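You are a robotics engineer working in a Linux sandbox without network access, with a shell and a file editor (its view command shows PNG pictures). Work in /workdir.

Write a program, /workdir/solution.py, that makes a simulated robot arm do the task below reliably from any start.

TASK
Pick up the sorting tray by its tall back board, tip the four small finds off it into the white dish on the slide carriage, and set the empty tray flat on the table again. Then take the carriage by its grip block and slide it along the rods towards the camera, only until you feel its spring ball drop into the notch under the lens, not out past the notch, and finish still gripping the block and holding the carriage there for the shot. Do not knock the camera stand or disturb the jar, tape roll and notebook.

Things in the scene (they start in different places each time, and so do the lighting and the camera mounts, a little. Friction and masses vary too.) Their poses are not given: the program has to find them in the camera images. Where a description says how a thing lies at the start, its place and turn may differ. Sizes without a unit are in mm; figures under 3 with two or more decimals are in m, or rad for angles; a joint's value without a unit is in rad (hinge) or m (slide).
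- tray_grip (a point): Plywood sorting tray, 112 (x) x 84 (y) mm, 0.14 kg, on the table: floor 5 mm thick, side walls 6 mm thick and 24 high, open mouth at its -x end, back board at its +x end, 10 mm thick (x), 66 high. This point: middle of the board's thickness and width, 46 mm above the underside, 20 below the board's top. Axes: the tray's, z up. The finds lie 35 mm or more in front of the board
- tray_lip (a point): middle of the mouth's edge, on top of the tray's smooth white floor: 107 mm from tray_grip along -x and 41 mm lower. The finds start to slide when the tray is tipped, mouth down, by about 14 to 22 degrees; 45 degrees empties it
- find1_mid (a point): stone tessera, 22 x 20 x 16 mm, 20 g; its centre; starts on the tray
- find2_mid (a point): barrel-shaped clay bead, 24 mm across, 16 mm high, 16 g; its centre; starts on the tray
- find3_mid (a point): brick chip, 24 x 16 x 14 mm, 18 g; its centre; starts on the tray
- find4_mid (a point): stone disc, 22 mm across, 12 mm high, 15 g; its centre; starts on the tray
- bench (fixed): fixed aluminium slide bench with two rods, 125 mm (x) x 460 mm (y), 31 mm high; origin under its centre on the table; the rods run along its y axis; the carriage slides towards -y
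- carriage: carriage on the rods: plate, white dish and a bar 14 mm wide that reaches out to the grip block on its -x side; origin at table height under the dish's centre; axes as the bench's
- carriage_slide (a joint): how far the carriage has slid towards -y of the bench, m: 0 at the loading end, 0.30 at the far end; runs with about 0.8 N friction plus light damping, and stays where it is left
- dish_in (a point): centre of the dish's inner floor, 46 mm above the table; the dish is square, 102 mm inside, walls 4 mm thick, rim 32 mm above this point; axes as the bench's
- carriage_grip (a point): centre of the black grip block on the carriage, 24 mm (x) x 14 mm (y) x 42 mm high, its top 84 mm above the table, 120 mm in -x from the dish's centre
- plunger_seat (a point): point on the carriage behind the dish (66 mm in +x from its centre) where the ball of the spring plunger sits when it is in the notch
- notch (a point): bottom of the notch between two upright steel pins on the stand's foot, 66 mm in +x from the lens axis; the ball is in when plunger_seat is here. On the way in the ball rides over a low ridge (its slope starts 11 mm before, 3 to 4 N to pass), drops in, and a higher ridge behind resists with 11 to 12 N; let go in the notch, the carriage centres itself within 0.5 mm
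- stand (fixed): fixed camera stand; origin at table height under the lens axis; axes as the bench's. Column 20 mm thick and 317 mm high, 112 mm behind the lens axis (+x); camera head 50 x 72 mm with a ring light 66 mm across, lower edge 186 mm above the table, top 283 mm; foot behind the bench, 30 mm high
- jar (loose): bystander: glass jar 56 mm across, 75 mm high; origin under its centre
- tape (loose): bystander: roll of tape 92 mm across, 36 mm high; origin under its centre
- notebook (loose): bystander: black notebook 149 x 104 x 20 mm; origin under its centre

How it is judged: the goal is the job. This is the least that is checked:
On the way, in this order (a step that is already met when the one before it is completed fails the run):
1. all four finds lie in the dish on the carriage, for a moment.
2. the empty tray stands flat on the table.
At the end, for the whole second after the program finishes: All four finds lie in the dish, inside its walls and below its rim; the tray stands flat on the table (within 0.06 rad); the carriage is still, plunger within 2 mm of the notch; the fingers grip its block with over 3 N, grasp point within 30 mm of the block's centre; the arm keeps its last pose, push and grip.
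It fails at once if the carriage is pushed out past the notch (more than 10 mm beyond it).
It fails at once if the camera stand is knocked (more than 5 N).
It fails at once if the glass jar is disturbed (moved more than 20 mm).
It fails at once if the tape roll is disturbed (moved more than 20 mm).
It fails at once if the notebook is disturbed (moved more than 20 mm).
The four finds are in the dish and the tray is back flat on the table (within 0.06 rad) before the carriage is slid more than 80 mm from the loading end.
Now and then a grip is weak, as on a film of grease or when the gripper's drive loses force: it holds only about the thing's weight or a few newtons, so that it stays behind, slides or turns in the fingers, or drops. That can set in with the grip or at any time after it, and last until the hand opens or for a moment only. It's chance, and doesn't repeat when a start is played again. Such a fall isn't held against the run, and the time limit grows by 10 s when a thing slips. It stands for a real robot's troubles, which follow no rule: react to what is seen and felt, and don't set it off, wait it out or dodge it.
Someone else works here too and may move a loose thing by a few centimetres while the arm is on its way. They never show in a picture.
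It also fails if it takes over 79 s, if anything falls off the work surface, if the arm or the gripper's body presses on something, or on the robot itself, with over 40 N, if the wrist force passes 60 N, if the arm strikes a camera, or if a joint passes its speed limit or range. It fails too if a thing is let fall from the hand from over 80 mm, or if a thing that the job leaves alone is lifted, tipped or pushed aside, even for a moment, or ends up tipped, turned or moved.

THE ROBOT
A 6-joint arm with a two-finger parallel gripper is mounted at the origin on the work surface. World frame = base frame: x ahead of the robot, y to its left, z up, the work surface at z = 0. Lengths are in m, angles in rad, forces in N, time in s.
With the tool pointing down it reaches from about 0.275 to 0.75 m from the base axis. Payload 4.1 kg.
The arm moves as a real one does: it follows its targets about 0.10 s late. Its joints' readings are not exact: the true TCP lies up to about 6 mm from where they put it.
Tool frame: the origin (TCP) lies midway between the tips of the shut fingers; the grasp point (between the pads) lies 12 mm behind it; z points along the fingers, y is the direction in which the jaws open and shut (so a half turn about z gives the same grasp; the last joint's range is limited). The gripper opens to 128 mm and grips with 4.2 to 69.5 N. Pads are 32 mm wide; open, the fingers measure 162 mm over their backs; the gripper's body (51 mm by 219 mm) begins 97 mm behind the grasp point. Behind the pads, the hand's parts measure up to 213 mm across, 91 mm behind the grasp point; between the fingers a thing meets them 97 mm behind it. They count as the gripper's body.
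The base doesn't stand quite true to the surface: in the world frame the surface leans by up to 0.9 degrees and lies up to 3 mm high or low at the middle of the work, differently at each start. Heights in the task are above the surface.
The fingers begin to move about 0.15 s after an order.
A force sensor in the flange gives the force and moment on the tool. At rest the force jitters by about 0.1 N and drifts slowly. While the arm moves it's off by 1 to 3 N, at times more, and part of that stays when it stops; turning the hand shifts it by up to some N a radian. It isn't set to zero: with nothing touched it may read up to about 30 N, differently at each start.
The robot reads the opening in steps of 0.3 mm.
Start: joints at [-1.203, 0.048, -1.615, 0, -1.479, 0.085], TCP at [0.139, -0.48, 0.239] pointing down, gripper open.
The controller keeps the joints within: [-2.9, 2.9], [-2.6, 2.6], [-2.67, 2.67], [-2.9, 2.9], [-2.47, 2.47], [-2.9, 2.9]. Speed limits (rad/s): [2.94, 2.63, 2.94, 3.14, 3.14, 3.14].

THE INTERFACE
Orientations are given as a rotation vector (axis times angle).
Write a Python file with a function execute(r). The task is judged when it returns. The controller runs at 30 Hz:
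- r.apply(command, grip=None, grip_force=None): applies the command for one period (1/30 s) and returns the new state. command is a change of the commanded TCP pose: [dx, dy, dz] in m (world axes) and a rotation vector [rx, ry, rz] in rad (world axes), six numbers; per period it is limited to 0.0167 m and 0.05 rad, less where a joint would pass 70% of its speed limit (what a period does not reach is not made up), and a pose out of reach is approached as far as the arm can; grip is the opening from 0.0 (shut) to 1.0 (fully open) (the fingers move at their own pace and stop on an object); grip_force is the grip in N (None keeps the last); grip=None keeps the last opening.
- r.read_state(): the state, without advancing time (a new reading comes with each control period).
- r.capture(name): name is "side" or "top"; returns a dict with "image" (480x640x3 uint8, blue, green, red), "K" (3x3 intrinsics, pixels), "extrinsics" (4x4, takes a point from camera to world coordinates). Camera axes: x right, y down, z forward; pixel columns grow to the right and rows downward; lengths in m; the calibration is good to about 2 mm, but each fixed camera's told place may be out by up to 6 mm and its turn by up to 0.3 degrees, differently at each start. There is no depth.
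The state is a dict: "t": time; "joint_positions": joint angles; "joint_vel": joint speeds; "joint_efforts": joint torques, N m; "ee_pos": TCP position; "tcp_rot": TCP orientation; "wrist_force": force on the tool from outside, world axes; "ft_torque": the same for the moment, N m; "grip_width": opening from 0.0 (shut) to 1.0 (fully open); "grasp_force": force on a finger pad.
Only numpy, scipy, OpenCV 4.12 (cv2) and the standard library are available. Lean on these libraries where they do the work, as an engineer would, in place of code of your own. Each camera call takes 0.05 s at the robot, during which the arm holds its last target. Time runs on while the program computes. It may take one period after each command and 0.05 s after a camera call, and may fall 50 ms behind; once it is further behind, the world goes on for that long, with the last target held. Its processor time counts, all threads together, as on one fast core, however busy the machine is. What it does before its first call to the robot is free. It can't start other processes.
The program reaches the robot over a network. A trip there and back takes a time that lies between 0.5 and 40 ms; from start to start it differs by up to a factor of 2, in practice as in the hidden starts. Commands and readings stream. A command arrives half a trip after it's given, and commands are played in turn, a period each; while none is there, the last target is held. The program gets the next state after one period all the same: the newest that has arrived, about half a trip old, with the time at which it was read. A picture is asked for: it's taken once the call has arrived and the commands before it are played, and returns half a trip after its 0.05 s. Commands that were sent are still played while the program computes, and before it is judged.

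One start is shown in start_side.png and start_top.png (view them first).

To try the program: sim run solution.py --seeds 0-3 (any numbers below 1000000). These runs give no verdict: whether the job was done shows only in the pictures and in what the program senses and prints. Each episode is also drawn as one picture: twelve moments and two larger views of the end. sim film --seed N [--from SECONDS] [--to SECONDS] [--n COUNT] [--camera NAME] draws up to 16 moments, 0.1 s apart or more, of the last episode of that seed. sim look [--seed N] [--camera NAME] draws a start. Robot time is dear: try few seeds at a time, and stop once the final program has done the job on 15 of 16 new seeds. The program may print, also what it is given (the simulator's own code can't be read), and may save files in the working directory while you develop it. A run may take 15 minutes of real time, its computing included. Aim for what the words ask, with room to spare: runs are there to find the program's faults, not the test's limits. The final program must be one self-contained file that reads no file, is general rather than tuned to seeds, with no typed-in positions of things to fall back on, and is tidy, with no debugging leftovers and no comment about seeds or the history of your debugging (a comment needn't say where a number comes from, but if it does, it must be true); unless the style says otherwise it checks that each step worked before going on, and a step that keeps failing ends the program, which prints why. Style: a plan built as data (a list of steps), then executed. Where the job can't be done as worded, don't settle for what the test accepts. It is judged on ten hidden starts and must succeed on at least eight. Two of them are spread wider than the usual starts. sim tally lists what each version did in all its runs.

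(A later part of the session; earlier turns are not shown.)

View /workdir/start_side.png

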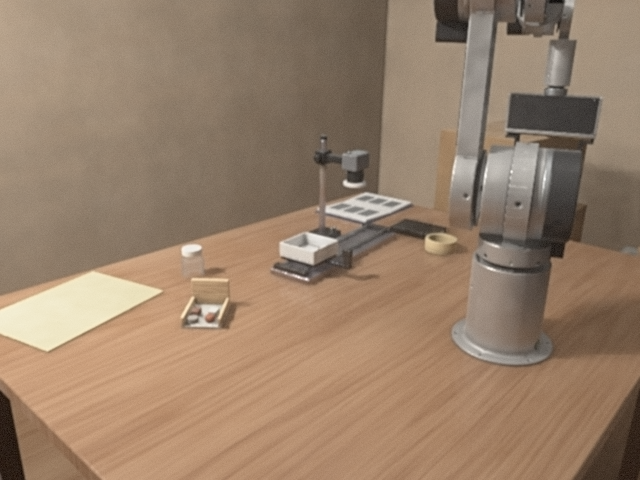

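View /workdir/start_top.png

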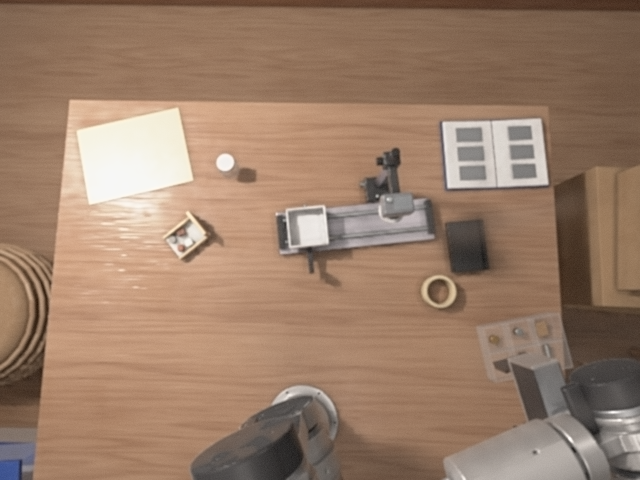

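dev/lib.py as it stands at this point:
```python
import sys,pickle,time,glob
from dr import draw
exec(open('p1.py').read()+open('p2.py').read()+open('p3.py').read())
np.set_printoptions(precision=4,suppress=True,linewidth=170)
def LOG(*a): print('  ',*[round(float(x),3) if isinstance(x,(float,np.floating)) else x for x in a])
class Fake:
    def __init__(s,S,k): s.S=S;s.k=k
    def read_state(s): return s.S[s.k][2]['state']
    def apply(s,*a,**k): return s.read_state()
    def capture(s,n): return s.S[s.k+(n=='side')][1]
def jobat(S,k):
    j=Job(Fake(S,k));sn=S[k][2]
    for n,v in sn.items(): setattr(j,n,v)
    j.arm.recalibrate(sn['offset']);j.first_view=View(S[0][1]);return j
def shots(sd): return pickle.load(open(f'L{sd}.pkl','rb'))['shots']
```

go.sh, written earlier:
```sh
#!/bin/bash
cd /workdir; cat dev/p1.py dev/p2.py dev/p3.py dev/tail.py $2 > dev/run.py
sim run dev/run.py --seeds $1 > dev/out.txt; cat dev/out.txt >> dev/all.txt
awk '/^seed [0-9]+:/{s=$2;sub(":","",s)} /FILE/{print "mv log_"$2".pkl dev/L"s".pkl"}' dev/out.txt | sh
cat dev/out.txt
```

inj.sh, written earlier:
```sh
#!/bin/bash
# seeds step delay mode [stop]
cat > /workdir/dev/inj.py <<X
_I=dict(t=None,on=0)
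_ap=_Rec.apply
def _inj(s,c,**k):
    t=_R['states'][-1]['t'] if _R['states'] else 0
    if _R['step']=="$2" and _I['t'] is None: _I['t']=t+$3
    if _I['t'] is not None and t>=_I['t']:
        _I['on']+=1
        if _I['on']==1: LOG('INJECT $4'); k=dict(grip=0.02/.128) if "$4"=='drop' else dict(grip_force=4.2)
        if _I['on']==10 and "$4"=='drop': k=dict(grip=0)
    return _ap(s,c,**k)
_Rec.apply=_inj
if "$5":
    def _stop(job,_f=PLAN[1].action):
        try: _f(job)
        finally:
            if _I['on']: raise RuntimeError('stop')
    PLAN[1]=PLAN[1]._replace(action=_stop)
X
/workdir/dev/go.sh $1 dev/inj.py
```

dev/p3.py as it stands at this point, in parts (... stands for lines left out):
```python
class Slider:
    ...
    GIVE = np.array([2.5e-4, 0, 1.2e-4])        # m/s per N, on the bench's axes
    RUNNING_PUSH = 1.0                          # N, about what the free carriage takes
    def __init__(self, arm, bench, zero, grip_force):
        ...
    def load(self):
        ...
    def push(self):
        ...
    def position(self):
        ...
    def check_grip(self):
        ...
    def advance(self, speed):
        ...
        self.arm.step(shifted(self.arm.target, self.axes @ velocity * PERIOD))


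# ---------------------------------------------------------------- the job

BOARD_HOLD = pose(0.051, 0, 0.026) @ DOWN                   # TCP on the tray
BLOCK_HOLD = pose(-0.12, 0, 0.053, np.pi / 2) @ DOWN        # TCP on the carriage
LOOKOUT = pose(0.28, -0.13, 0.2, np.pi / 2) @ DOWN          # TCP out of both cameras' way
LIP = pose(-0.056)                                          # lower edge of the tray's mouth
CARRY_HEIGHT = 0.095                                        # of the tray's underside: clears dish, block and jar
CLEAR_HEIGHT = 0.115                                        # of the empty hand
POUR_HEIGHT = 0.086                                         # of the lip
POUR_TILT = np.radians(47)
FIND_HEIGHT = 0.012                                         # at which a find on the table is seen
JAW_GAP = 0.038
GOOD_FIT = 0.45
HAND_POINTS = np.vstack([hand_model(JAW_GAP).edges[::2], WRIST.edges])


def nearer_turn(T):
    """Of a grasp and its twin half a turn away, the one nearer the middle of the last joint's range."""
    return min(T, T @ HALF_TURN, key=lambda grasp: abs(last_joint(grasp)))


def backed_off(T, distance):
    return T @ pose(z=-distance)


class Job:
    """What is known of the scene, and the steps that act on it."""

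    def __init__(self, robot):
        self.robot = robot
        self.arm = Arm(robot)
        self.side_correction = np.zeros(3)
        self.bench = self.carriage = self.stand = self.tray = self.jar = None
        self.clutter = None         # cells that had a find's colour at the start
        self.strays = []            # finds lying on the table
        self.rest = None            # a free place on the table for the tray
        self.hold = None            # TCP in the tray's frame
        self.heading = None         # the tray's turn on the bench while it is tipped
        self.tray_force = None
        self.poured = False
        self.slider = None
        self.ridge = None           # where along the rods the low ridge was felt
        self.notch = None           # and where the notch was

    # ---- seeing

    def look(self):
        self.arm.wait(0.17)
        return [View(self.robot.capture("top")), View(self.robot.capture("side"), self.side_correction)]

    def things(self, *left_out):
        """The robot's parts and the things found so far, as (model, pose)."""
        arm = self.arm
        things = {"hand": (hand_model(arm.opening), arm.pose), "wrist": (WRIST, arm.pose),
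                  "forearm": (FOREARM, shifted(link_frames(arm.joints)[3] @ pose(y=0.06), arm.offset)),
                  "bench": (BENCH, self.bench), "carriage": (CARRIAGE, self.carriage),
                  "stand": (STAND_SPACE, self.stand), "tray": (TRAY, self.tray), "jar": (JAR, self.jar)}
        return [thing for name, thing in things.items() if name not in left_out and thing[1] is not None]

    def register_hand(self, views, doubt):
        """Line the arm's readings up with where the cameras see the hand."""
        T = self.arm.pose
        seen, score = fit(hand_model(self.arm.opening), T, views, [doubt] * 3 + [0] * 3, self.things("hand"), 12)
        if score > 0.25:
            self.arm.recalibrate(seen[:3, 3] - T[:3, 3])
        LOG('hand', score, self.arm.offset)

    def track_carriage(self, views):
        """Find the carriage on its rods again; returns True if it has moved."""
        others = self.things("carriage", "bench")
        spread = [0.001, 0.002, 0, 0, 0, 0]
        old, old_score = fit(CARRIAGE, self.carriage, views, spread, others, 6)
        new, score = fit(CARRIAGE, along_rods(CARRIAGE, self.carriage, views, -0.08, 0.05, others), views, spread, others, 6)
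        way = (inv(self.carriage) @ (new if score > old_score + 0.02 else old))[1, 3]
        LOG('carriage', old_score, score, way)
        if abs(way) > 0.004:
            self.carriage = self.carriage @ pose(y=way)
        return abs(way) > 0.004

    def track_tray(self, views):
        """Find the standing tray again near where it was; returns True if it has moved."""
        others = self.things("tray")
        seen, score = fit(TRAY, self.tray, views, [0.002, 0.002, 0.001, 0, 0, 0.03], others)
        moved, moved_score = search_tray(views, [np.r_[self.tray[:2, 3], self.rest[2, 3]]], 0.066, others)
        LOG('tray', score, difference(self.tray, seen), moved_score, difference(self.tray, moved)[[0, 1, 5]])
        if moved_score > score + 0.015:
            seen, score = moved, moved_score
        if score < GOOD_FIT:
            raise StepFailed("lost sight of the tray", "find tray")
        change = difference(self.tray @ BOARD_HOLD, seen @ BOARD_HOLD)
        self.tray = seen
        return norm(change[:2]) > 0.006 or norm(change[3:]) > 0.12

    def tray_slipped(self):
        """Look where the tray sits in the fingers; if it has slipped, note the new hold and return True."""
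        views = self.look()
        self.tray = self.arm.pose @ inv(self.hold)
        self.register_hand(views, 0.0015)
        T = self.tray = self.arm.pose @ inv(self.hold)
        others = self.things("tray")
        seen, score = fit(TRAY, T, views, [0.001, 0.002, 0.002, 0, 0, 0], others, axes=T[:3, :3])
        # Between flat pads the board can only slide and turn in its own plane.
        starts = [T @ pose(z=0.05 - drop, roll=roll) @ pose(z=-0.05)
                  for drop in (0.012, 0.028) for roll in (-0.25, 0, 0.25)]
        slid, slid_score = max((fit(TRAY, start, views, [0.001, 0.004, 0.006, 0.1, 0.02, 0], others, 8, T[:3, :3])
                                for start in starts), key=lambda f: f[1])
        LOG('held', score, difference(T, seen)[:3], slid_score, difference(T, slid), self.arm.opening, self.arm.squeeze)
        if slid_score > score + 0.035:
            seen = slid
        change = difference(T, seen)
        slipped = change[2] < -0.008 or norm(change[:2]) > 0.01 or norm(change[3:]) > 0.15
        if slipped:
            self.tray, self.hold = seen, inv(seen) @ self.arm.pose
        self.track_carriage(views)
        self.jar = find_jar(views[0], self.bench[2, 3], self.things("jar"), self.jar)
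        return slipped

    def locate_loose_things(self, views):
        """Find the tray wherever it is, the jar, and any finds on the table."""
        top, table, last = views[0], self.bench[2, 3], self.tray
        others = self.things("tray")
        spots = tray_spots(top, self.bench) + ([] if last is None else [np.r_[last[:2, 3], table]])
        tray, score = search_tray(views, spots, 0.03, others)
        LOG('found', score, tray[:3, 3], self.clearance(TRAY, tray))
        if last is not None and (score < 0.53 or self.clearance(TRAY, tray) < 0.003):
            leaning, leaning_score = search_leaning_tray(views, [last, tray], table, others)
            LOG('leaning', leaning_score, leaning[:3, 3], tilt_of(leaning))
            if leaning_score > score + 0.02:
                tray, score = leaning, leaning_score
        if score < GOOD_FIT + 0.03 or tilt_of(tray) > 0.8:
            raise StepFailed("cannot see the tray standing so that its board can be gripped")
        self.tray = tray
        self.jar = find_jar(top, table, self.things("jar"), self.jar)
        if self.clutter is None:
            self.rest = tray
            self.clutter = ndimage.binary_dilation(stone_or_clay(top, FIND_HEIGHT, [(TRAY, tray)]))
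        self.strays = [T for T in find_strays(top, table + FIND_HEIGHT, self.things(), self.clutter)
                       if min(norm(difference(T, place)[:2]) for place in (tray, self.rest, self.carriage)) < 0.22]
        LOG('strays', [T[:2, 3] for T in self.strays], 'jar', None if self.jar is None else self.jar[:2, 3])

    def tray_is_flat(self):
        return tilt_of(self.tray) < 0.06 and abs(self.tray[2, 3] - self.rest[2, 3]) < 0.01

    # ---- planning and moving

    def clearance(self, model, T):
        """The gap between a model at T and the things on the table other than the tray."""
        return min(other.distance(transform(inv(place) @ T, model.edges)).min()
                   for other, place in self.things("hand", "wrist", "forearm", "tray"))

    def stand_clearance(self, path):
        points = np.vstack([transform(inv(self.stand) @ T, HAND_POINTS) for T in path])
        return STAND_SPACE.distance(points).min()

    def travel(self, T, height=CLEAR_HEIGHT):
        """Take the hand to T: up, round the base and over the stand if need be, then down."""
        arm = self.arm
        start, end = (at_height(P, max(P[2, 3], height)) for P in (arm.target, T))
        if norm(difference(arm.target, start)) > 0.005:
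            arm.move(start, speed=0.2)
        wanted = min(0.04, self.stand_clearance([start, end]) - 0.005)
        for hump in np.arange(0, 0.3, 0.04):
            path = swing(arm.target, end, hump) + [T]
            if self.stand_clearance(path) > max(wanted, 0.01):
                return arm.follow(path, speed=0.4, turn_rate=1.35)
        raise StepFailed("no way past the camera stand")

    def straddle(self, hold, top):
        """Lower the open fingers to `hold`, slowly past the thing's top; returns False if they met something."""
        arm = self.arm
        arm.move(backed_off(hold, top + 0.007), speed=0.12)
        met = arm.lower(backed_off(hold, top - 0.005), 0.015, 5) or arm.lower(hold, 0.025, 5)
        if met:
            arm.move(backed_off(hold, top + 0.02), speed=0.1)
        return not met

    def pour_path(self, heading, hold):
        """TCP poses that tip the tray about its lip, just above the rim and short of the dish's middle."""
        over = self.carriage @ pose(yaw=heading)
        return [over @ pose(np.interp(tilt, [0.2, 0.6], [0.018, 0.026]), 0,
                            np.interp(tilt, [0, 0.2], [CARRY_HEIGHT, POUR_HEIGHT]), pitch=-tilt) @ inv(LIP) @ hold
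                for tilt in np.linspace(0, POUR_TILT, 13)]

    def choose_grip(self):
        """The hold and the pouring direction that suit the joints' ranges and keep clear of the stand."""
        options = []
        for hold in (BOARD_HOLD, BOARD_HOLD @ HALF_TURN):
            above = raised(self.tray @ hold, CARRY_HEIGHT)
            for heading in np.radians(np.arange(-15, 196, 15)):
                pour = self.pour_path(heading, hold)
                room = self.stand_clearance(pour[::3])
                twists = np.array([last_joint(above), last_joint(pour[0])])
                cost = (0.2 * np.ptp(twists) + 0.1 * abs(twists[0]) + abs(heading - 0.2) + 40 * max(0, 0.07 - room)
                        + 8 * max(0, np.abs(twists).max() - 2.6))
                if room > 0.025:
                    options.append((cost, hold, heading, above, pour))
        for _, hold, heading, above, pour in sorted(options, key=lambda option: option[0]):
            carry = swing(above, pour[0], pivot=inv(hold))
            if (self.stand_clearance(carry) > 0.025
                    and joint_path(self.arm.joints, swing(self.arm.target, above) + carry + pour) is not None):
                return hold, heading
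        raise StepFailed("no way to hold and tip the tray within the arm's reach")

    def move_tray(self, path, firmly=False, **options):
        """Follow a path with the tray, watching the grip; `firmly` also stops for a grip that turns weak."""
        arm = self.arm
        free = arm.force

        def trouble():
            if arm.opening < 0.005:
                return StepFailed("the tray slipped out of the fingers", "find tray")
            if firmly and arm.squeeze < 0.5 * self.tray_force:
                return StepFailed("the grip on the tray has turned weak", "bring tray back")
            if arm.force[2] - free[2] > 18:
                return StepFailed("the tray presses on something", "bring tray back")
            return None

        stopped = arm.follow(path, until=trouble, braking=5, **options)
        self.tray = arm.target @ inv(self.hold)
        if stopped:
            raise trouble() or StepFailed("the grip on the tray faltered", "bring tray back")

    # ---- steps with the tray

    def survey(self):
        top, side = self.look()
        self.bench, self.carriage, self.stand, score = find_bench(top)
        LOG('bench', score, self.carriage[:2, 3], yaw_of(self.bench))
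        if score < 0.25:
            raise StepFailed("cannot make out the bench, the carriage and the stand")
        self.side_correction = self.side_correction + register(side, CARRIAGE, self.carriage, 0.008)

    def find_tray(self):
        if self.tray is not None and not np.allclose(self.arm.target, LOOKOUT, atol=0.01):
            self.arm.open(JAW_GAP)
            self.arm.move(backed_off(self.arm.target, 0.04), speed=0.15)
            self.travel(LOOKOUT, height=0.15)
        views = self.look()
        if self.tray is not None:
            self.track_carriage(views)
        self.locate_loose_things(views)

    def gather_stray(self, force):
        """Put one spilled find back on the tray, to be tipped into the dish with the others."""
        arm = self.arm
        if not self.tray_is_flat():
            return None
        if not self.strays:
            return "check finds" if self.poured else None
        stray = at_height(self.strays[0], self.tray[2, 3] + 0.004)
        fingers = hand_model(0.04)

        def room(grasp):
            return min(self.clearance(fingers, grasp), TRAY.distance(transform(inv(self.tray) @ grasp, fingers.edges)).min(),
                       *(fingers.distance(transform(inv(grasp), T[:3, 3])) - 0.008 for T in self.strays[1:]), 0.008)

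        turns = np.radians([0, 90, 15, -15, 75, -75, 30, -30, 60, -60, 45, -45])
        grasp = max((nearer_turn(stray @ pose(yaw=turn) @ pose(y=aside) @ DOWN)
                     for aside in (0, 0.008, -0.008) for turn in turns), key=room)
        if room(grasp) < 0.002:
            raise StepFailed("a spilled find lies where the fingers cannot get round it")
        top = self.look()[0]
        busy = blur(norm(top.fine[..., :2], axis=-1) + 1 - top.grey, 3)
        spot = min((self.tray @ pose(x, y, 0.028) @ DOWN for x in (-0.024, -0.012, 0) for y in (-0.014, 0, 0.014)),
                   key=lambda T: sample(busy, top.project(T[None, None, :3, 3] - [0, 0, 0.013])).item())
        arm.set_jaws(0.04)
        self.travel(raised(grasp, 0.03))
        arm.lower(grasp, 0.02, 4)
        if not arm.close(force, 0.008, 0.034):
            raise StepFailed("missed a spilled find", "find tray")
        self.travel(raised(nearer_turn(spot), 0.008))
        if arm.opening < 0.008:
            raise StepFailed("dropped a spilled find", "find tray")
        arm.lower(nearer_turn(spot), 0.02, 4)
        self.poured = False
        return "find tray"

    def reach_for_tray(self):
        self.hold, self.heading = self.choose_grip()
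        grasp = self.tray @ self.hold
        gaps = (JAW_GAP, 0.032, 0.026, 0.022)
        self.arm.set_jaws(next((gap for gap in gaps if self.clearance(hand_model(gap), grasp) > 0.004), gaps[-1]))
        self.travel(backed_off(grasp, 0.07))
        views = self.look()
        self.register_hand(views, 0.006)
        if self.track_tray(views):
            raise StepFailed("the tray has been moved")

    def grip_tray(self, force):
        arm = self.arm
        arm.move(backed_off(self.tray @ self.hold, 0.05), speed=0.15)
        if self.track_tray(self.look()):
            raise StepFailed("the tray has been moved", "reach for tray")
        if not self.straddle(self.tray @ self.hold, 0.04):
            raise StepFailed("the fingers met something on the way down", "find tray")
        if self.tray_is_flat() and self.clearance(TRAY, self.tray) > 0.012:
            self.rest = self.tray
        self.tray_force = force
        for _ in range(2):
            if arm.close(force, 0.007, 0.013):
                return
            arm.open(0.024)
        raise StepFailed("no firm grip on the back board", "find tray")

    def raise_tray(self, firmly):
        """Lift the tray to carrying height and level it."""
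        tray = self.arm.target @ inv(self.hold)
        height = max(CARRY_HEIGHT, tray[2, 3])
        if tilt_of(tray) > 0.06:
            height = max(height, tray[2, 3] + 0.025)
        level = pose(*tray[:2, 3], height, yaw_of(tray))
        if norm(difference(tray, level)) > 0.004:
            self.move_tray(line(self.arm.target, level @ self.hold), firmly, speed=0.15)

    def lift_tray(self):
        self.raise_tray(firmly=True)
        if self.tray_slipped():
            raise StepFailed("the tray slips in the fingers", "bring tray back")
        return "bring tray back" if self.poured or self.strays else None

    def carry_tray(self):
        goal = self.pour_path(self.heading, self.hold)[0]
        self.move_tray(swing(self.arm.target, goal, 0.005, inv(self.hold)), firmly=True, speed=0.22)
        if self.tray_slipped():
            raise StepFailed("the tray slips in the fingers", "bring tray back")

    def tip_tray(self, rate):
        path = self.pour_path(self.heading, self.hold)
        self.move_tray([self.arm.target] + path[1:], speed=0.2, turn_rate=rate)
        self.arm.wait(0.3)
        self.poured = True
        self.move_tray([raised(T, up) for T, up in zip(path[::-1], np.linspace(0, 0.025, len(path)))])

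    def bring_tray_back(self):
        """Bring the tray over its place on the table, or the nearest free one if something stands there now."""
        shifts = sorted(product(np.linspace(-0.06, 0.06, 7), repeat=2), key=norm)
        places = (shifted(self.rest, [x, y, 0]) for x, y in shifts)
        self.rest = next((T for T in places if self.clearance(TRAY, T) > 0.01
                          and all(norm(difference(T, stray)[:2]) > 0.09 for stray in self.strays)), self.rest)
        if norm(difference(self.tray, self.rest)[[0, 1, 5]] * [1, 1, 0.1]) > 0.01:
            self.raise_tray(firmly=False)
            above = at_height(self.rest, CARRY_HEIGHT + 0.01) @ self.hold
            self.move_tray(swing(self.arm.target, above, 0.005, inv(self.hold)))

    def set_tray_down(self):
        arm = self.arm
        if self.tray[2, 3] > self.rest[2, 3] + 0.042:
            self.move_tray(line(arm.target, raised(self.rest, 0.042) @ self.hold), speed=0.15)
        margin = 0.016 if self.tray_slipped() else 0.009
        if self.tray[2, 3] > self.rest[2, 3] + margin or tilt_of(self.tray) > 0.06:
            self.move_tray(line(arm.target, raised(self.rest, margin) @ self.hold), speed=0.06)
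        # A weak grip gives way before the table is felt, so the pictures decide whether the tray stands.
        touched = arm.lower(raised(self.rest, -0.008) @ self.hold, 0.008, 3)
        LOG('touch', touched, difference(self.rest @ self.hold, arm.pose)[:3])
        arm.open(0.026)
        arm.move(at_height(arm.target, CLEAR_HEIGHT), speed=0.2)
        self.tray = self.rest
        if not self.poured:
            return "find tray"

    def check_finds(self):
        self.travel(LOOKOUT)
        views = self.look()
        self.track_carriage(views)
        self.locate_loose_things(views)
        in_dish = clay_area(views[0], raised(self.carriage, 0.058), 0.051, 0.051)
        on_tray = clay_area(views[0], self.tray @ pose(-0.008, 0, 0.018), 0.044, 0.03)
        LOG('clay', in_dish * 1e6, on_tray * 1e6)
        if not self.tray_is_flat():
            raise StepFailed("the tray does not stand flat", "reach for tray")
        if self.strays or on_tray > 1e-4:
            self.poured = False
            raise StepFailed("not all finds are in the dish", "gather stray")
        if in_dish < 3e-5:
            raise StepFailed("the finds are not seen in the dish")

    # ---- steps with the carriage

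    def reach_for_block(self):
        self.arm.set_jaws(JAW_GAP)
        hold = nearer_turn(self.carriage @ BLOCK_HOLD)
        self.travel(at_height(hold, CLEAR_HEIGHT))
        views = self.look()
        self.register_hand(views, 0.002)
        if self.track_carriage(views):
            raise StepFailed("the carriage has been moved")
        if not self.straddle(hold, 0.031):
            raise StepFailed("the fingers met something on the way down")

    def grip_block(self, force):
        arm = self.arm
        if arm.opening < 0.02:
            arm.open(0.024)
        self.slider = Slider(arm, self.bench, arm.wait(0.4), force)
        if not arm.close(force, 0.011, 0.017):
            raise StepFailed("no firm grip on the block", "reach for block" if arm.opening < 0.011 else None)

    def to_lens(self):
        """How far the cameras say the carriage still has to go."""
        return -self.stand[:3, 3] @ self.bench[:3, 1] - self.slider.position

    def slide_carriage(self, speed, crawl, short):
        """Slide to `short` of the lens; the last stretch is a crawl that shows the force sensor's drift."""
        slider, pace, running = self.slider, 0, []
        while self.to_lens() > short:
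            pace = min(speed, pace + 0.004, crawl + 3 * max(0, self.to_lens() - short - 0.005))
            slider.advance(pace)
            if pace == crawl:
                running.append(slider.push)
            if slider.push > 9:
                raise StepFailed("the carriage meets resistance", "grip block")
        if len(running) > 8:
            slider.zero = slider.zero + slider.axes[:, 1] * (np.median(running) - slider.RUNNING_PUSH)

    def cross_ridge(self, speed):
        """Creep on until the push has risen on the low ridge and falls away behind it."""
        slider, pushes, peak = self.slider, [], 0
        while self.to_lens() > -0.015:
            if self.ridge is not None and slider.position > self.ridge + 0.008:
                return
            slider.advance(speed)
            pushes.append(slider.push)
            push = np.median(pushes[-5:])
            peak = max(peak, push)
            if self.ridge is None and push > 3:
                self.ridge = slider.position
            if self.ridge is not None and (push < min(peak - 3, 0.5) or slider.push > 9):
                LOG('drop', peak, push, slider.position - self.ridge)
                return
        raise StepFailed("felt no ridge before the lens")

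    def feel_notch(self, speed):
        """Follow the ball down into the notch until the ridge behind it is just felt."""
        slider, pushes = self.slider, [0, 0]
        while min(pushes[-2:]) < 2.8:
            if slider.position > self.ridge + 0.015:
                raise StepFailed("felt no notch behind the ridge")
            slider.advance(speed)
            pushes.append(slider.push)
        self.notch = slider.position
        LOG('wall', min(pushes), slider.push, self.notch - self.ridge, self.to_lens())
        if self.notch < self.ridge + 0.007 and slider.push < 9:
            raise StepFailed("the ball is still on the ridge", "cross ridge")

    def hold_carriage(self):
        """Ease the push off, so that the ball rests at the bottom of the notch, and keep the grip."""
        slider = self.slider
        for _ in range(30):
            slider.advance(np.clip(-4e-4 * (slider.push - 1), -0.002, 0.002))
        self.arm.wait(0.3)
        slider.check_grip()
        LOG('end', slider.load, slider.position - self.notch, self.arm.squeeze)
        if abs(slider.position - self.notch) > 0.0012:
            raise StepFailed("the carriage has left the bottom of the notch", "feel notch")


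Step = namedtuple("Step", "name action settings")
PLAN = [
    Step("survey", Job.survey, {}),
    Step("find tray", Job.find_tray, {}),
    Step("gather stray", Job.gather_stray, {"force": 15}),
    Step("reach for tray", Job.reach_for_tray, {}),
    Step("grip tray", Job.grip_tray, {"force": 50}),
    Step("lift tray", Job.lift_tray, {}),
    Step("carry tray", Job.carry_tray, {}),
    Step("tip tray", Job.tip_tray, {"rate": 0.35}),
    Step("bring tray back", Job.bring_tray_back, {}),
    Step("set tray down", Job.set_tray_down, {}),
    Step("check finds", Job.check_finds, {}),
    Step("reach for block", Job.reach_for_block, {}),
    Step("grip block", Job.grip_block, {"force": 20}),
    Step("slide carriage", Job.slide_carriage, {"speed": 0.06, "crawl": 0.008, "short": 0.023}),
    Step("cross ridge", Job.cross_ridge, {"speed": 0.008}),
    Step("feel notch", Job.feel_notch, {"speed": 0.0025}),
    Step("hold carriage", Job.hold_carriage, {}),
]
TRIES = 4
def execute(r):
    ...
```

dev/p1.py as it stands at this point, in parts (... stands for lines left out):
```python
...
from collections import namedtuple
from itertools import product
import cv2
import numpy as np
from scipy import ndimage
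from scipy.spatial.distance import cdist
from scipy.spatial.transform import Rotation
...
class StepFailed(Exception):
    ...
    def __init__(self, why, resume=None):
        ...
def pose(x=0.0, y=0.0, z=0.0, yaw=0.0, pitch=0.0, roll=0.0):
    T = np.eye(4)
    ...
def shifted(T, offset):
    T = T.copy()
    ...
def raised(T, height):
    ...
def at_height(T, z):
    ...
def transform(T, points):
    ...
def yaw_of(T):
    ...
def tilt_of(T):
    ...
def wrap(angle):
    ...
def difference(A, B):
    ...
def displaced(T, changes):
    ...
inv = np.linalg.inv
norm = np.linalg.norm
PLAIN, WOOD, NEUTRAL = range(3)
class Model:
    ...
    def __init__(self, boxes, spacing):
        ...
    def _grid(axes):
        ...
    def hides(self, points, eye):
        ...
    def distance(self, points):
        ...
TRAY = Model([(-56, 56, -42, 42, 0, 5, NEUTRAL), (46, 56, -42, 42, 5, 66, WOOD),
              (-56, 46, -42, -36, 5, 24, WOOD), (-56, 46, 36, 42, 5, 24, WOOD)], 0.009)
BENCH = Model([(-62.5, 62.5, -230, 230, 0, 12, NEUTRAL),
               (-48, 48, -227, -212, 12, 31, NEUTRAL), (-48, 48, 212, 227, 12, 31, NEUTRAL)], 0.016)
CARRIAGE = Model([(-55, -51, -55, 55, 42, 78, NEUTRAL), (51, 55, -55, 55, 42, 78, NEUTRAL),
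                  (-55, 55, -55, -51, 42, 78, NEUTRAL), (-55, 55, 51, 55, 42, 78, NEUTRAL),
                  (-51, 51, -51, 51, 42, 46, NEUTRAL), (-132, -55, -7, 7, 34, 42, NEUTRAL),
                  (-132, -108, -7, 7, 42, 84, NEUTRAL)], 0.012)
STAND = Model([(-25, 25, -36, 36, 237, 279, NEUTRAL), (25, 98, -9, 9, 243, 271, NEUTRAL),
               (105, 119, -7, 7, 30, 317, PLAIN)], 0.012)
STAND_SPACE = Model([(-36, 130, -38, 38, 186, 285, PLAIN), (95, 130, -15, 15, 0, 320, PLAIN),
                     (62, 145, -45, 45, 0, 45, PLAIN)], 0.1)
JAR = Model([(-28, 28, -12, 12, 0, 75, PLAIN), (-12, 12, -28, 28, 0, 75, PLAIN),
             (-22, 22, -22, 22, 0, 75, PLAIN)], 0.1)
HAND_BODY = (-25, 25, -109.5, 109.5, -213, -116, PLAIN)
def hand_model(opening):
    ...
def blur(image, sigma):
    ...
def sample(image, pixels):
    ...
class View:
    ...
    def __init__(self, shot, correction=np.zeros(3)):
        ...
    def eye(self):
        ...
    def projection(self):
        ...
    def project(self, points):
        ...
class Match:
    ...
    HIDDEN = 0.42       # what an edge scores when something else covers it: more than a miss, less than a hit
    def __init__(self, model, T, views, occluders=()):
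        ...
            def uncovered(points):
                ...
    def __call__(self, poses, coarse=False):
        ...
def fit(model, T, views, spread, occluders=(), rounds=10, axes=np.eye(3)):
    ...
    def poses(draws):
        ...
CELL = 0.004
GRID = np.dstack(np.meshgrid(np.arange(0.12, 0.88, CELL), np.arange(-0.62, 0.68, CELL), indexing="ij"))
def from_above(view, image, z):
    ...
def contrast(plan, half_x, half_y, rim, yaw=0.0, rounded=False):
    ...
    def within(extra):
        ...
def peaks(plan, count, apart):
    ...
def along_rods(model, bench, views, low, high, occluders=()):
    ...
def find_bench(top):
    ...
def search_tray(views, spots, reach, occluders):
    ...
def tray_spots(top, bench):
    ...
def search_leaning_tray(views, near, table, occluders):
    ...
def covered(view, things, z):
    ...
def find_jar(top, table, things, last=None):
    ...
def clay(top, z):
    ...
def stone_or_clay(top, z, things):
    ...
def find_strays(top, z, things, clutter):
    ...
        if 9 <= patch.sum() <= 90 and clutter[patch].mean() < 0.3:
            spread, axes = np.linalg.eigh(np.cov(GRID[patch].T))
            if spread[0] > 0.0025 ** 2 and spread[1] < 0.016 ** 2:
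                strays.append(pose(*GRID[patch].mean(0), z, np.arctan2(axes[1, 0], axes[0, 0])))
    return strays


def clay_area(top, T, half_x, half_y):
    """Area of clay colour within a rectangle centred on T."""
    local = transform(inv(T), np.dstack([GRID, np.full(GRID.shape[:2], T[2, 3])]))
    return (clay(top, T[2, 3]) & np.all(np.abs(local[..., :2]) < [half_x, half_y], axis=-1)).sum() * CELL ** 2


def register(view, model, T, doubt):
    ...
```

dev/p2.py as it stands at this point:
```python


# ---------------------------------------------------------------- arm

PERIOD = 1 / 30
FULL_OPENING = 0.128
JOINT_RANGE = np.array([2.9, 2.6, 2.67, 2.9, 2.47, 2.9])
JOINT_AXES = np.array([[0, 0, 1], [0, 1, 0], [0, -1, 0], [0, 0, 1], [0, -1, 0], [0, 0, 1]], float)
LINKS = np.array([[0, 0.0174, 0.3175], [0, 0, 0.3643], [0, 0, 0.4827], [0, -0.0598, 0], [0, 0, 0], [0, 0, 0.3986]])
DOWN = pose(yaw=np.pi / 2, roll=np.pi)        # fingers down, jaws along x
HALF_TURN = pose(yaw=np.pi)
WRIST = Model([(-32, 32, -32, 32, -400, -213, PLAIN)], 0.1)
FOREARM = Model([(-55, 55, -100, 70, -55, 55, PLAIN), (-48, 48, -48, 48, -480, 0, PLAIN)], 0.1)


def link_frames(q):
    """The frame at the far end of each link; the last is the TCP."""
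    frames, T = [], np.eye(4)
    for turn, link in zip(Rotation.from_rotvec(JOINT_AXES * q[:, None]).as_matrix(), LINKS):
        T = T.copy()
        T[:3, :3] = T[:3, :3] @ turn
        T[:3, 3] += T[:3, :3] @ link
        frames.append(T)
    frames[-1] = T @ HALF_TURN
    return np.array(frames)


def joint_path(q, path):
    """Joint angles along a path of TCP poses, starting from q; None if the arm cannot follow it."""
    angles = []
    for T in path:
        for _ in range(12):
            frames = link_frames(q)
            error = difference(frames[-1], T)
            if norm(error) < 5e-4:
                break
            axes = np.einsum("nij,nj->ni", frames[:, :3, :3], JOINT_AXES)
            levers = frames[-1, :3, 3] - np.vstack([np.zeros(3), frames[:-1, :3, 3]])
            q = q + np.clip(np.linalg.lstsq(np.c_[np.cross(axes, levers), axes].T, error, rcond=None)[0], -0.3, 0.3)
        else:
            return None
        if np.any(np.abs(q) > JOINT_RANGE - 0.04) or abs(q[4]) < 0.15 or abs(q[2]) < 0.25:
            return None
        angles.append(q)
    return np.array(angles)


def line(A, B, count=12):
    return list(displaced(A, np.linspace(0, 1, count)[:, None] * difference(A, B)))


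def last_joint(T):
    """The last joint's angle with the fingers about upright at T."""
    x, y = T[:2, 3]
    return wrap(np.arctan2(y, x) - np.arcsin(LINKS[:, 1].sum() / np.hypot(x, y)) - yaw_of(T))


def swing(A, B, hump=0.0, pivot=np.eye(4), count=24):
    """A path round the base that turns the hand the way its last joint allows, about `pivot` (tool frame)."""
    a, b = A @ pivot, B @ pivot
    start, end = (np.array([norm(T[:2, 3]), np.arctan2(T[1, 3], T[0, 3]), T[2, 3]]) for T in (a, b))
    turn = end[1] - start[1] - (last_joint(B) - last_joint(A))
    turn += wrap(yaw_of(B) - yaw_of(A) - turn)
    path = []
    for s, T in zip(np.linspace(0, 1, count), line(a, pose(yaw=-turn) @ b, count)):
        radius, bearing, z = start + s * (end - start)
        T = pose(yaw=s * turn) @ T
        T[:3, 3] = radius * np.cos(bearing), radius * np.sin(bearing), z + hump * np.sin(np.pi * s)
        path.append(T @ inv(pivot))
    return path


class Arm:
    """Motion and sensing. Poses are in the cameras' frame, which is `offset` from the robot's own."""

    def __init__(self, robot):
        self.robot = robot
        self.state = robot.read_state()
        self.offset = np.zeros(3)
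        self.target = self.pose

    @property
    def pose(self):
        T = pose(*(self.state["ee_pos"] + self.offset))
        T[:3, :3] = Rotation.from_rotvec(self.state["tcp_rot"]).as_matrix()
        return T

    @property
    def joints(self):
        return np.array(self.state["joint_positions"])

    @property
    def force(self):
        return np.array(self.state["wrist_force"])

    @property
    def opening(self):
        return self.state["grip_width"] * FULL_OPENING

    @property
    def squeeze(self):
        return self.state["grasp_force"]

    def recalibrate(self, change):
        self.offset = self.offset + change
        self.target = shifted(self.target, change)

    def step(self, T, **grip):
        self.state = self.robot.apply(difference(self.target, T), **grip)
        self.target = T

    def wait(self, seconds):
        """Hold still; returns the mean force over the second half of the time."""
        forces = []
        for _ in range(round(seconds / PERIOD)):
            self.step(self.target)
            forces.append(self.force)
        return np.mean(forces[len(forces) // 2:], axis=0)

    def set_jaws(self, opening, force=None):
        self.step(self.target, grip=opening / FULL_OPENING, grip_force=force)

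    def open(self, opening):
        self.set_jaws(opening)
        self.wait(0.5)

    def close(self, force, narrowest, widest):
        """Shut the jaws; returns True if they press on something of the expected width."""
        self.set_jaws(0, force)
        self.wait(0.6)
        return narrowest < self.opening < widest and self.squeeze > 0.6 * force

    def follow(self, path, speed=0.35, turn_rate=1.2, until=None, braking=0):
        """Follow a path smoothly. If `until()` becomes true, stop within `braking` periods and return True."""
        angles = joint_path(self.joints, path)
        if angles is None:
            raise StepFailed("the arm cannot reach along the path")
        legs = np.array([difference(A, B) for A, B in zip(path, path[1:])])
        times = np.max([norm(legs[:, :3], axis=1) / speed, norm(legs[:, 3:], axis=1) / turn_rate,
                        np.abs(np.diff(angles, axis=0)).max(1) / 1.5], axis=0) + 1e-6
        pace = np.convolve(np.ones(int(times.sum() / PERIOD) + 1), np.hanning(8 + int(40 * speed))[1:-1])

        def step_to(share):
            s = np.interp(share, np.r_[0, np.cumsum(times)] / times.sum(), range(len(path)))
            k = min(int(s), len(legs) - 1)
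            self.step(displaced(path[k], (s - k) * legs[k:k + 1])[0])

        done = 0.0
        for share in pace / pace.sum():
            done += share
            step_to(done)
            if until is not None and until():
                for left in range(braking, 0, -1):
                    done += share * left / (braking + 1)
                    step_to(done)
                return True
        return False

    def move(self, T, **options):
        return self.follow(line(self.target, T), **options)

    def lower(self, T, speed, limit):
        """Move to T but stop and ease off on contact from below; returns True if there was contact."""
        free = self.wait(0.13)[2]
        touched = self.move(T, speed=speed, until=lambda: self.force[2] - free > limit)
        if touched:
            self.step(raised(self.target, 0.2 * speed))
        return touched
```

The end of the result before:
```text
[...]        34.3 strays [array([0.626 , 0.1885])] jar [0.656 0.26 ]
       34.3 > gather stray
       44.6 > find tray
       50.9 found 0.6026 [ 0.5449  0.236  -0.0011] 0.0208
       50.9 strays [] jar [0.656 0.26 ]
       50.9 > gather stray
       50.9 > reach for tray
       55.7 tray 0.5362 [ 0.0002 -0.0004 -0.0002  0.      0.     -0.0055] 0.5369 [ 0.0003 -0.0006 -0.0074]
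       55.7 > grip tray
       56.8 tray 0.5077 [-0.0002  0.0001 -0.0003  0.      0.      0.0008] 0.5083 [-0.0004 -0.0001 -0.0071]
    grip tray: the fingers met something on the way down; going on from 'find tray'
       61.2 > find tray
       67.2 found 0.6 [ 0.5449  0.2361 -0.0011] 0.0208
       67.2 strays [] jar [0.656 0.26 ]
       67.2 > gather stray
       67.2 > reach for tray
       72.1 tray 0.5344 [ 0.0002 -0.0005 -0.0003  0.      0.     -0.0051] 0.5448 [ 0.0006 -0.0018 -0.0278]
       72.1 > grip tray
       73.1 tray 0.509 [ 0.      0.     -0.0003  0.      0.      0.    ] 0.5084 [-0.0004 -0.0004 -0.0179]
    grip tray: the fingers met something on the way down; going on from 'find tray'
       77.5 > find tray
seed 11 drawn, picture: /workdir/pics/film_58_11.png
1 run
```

```bash
cd /workdir/dev; sim film --seed 11 --from 21 --to 62 --n 16 --camera top; python3 - <<'E'
from lib import *
S=shots(15);o=[]
for k in (2,4,6):
    j=jobat(S,k);T=S[4][2]['tray'];o.append(np.vstack([draw(v,[(TRAY,T)],T[:3,3]+[0,0,.04],45,450) for v in j.look()]))
cv2.imwrite('z.png',np.hstack(o))
E
ls -t ../pics|head -1; cp ../pics/$(ls -t ../pics|head -1) y.png
```

View /workdir/dev/z.png

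View /workdir/dev/y.png

```text
picture: /workdir/dev/pics/part_0_11.png
film_58_11.png
```

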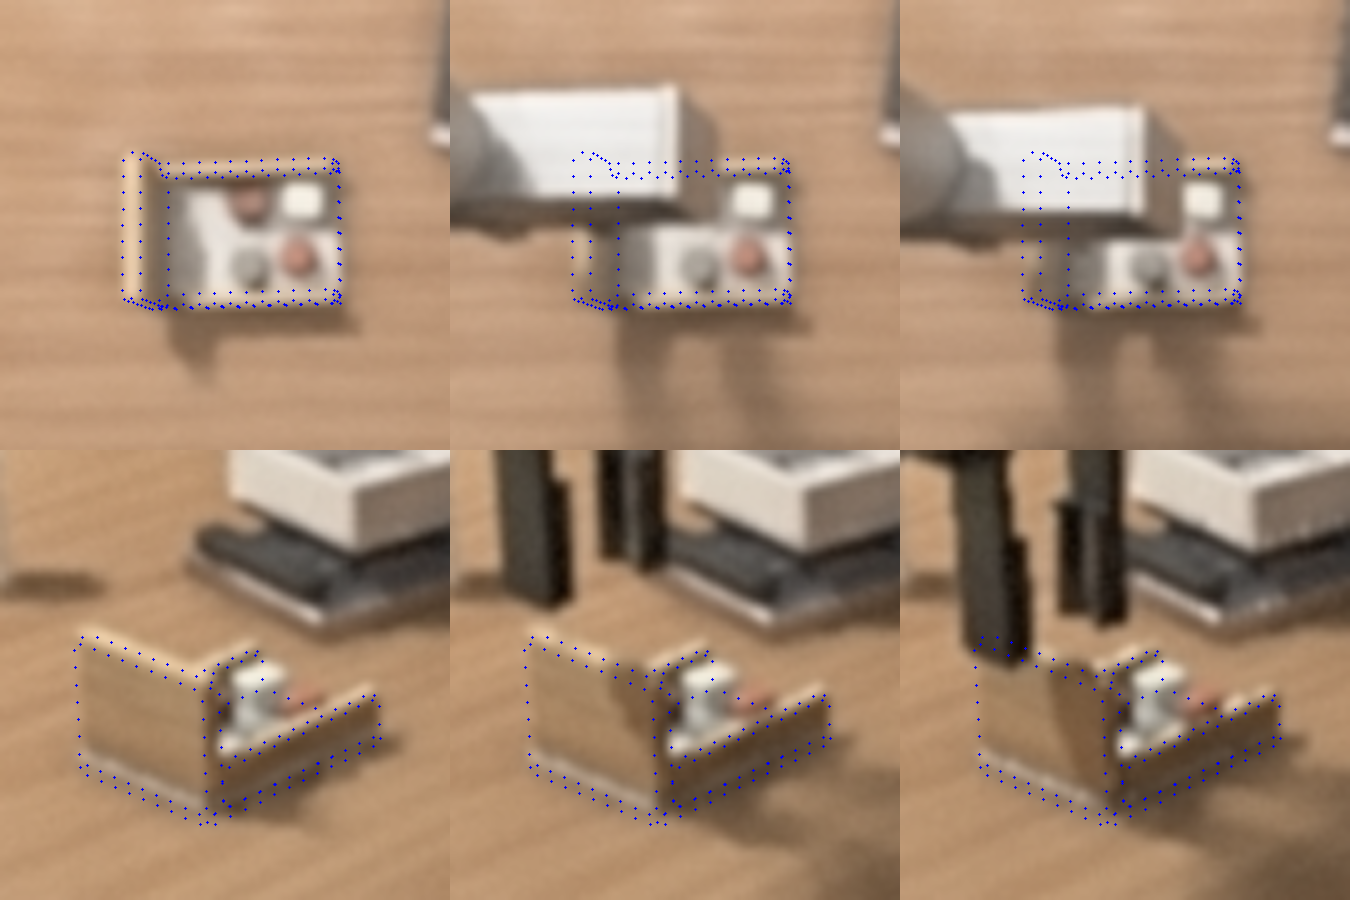

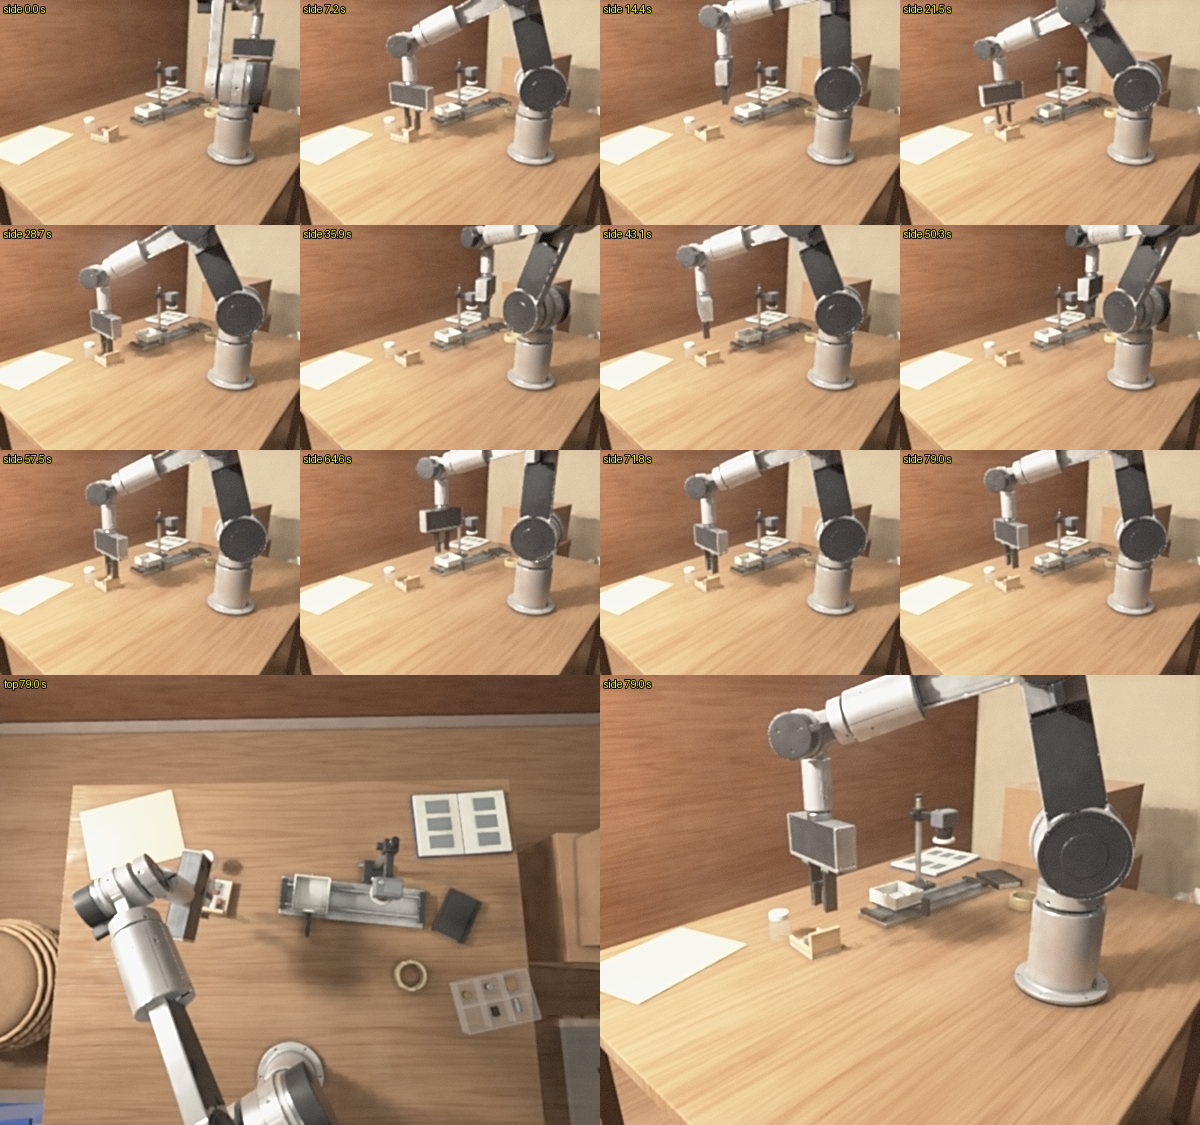

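```bash
cd /workdir/dev
cat > ed.py <<'E'
def edit(f,*pairs):
    s=open(f).read()
    for a,b in pairs:
        assert s.count(a)==1,(s.count(a),a)
        s=s.replace(a,b)
    open(f,'w').write(s)
E
python3 - <<'E'
from ed import edit
edit('p3.py',
("LOOKOUT = pose(0.28, -0.13, 0.2, np.pi / 2) @ DOWN          # TCP out of both cameras' way\n",""),
("GOOD_FIT = 0.45\n",""),
("        self.clutter = None  ","        self.tray_score = None      # how well the tray's model fitted at the start\n        self.clutter = None  "),
("""        if score < GOOD_FIT:
""","""        if score < 0.65 * self.tray_score:
"""),
("moved_score > score + 0.015","moved_score > score + 0.02"),
("""        self.tray = seen
        return norm(change[:2]) > 0.006 or norm(change[3:]) > 0.12
""","""        has_moved = norm(change[:2]) > 0.005 or norm(change[3:]) > 0.1
        if has_moved:
            self.tray = seen
        return has_moved
"""),
("(score < 0.53 or","(score < 0.88 * self.tray_score or"),
("if score < GOOD_FIT + 0.03 or","if score < (0.44 if last is None else 0.8 * self.tray_score) or"),
("            self.rest = tray\n","            self.rest, self.tray_score = tray, score\n"),
("speed=0.4, turn_rate=1.35)","speed=0.45, turn_rate=1.4)"),
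("            arm.move(start, speed=0.2)","            arm.move(start, speed=0.25)"),
('''    def straddle(self, hold, top):
        """Lower the open fingers to `hold`, slowly past the thing's top; returns False if they met something."""
        arm = self.arm
        arm.move(backed_off(hold, top + 0.007), speed=0.12)
        met = arm.lower(backed_off(hold, top - 0.005), 0.015, 5) or arm.lower(hold, 0.025, 5)
        if met:
            arm.move(backed_off(hold, top + 0.02), speed=0.1)
        return not met
''','''    def stand_aside(self):
        """Take the hand up and out to the left of the tray, where it hides nothing from either camera."""
        x, y = 0.4, np.clip(self.tray[1, 3] + 0.14, 0.42, 0.6)
        place = pose(x, y, 0.2) @ DOWN
        self.travel(place @ pose(yaw=np.clip(last_joint(self.arm.target), -2.6, 2.6) - last_joint(place)))

    def straddle(self, hold, depth):
        """Lower the open fingers to `hold`, `depth` below a thing's top; False if they get less than half way."""
        arm = self.arm
        arm.move(backed_off(hold, depth + 0.007), speed=0.12)
        if not arm.lower(backed_off(hold, depth - 0.005), 0.015, 5):
            arm.lower(hold, 0.025, 5)
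        deep_enough = norm(difference(arm.target, hold)) < depth / 2
        if not deep_enough:
            arm.move(backed_off(hold, depth + 0.02), speed=0.1)
        return deep_enough
'''),
('''        if self.tray is not None and not np.allclose(self.arm.target, LOOKOUT, atol=0.01):
            self.arm.open(JAW_GAP)
            self.arm.move(backed_off(self.arm.target, 0.04), speed=0.15)
            self.travel(LOOKOUT, height=0.15)
''','''        arm = self.arm
        if arm.opening < 0.02:
            arm.open(0.03)
            arm.move(backed_off(arm.target, 0.04), speed=0.15)
        if self.tray is not None:
            self.stand_aside()
'''),
("        self.travel(LOOKOUT)\n","        self.stand_aside()\n"),
("""        self.travel(raised(grasp, 0.03))
        arm.lower(grasp, 0.02, 4)""","""        self.travel(raised(grasp, 0.025), CARRY_HEIGHT)
        arm.lower(grasp, 0.022, 4)"""),
("raised(nearer_turn(spot), 0.008))","raised(spot, 0.008), CARRY_HEIGHT)"),
("""        arm.lower(nearer_turn(spot), 0.02, 4)
        self.poured = False
        return "find tray\"""","""        arm.lower(spot, 0.02, 4)
        arm.open(arm.opening + 0.008)
        self.strays.pop(0)
        self.poured = False
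        return "gather stray\""""),
("""        top = self.look()[0]
        busy = blur(norm(top.fine[..., :2], axis=-1) + 1 - top.grey, 3)
        spot = min((self.tray @ pose(x, y, 0.028) @ DOWN for x in (-0.024, -0.012, 0) for y in (-0.014, 0, 0.014)),
                   key=lambda T: sample(busy, top.project(T[None, None, :3, 3] - [0, 0, 0.013])).item())
""",""),
("""            raise StepFailed("missed a spilled find", "find tray")
""","""            arm.open(0.04)
            raise StepFailed("missed a spilled find", "find tray")
        spot = self.nearer_turn(raised(self.free_spots.pop(0), 0.014) @ DOWN)
"""),
("max((nearer_turn(stray","max((self.nearer_turn(stray"),
("hold = nearer_turn(","hold = self.nearer_turn("),
('''def nearer_turn(T):
    """Of a grasp and its twin half a turn away, the one nearer the middle of the last joint's range."""
    return min(T, T @ HALF_TURN, key=lambda grasp: abs(last_joint(grasp)))


''',''),
("    def stand_clearance(",'''    def nearer_turn(self, T):
        """Of a grasp and its twin half a turn away, the nearer one that is well inside the last joint's range."""
        now = np.clip(self.arm.joints[5], -0.5, 0.5)
        return min(T, T @ HALF_TURN, key=lambda grasp: abs(last_joint(grasp) - now))

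    def stand_clearance('''),
("        self.rest = None  ","        self.free_spots = []        # places on the tray to put them, emptiest first\n        self.rest = None  "),
("self.carriage)) < 0.22]\n","self.carriage)) < 0.22][:4]\n        self.free_spots = emptiest_first(top, [tray @ pose(x, y, 0.014) for x in (-0.03, -0.01, 0.01) for y in (-0.015, 0.015)])\n"),
("""        if self.tray_is_flat() and self.clearance""","""        self.hold = inv(self.tray) @ arm.target
        if self.tray_is_flat() and self.clearance"""),
("backed_off(self.tray @ self.hold, 0.05), speed","backed_off(self.tray @ self.hold, 0.048), speed"),
)
edit('p1.py',("def clay_area(",'''def emptiest_first(top, places):
    """Places on the tray's floor, sorted by how few edges and how little colour they show."""
    busy = blur(norm(top.fine[..., :2], axis=-1) + 1 - top.grey, 2.5)
    return sorted(places, key=lambda T: sample(busy, top.project(T[None, None, :3, 3])).item())


def clay_area('''))
edit('p2.py',("        return self.follow(line(self.target, T), **options)","        return norm(difference(self.target, T)) > 0.0015 and self.follow(line(self.target, T), **options)"))
E
./go.sh 15;  ./inj.sh 11 "carry tray" 0.5 drop | grep -v "hand \|carriage 0"
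```

```text
seed 15: ran (43.43 s, 1.82 s of it while the program computed)
  peaks (forces smoothed over 0.04 s; joint_speed as a share of its limit): {'wrist_N': 17.0, 'joint_speed': 0.5}
  printed:
       0.0 > survey
       0.2 bench 0.4688 [0.6042 0.0268] -0.1094
       0.2 > find tray
       0.6 found 0.5372 [ 0.4922  0.2283 -0.0019] 0.0566
       0.6 strays [] jar [0.744 0.2  ]
       0.6 > gather stray
       0.6 > reach for tray
       4.4 hand 0.4667 [0.0013 0.0013 0.0063]
       4.4 tray 0.46 [-0.0007 -0.0014  0.0005  0.      0.     -0.0155] 0.4623 [-0.0025 -0.0016 -0.035 ]
       4.4 > grip tray
       5.5 tray 0.4289 [ 0.0002 -0.0002  0.0001  0.      0.      0.0055] 0.421 [-0.0016 -0.0058 -0.0299]
       9.5 > lift tray
       10.7 hand 0.479 [0.0008 0.0018 0.0043]
       10.7 held 0.4687 [-0.0007 -0.0004  0.0027] 0.5026 [-0.0015 -0.0012  0.0046  0.0204 -0.0367  0.0024] 0.0098 49.9261
       10.7 carriage 0.5698 0.5698 0.0001
       10.7 > carry tray
       13.1 hand 0.4599 [0.0009 0.0012 0.0066]
       13.1 held 0.4464 [-0.0002  0.0023  0.0009] 0.4741 [-0.0005  0.0038  0.0059  0.0899  0.0218 -0.0001] 0.0098 49.9255
       13.1 carriage 0.522 0.522 -0.0007
       13.1 > tip tray
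       18.0 > bring tray back
       19.8 > set tray down
       20.8 hand 0.4696 [0.0014 0.0023 0.0065]
       20.8 held 0.5061 [-0.0017 -0.0018  0.0033] 0.5316 [-0.0009 -0.0011  0.0085  0.0167 -0.0651  0.    ] 0.0098 50.0
       20.8 carriage 0.5941 0.5941 0.0003
       23.4 touch True [ 0.0002 -0.0005  0.0004]
       24.8 > check finds
       26.2 carriage 0.6024 0.6024 0.0004
       26.2 found 0.6047 [0.4911 0.2258 0.0003] 0.0535
       26.2 strays [] jar [0.744 0.2  ]
       26.2 clay 896.0 0.0
       26.2 > reach for block
       28.9 hand 0.4637 [-0.0006  0.0028  0.0058]
       28.9 carriage 0.5278 0.5278 -0.0003
       32.0 > grip block
       33.1 > slide carriage
       37.6 > cross ridge
       39.7 drop 5.1842 0.4223 0.0079
       39.7 > feel notch
       40.8 wall -2.4701 3.2482 0.0107 0.0036
       40.8 > hold carriage
       42.1 end [ 2.3913 -3.0478 -8.5216] -0.0002 20.0175
    Done: the carriage is held in the notch.
    FILE 037b67
seed 15 drawn, picture: /workdir/pics/film_59_15.png
1 run
seed 11: ran (16.7 s, 1.76 s of it while the program computed)
  peaks (forces smoothed over 0.04 s; joint_speed as a share of its limit): {'wrist_N': 3.11, 'joint_speed': 0.33}
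  printed:
       0.0 > survey
       0.2 bench 0.4562 [ 0.5422 -0.07  ] -0.111
       0.2 > find tray
       0.6 found 0.6078 [0.5361 0.2583 0.0007] 0.1713
       0.6 strays [] jar [0.656 0.26 ]
       0.6 > gather stray
       0.6 > reach for tray
       4.3 tray 0.5259 [ 0.0001 -0.0003  0.0004  0.      0.     -0.0024] 0.5263 [-0.0002 -0.0002  0.0009]
       4.3 > grip tray
       5.5 tray 0.5078 [-0.0002 -0.0003  0.0003  0.      0.      0.0004] 0.5085 [-0.0004 -0.0003  0.0012]
       9.4 > lift tray
       10.6 held 0.4942 [-0.0004  0.0001  0.0002] 0.5051 [ 0.0005  0.0012 -0.0015  0.0479 -0.0022  0.0013] 0.0098 49.9954
       10.6 > carry tray
       11.1 INJECT drop
    carry tray: the grip on the tray has turned weak; going on from 'bring tray back'
       11.5 > bring tray back
    bring tray back: the tray slipped out of the fingers; going on from 'find tray'
       11.9 > find tray
       14.5 found 0.5997 [ 0.5478  0.2311 -0.0029] 0.0148
       14.5 strays [array([0.6177, 0.204 ]), array([0.6733, 0.1994])] jar [0.656 0.26 ]
       14.5 > gather stray
    gather stray: a spilled find lies where the fingers cannot get round it; going on from 'gather stray'
       14.5 > gather stray
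    gather stray: a spilled find lies where the fingers cannot get round it; going on from 'gather stray'
       14.5 > gather stray
    gather stray: a spilled find lies where the fingers cannot get round it; going on from 'gather stray'
       14.5 > gather stray
    Giving up: 'gather stray' failed 4 times: a spilled find lies where the fingers cannot get round it
    FILE 74f319
seed 11 drawn, picture: /workdir/pics/film_60_11.png
1 run
```

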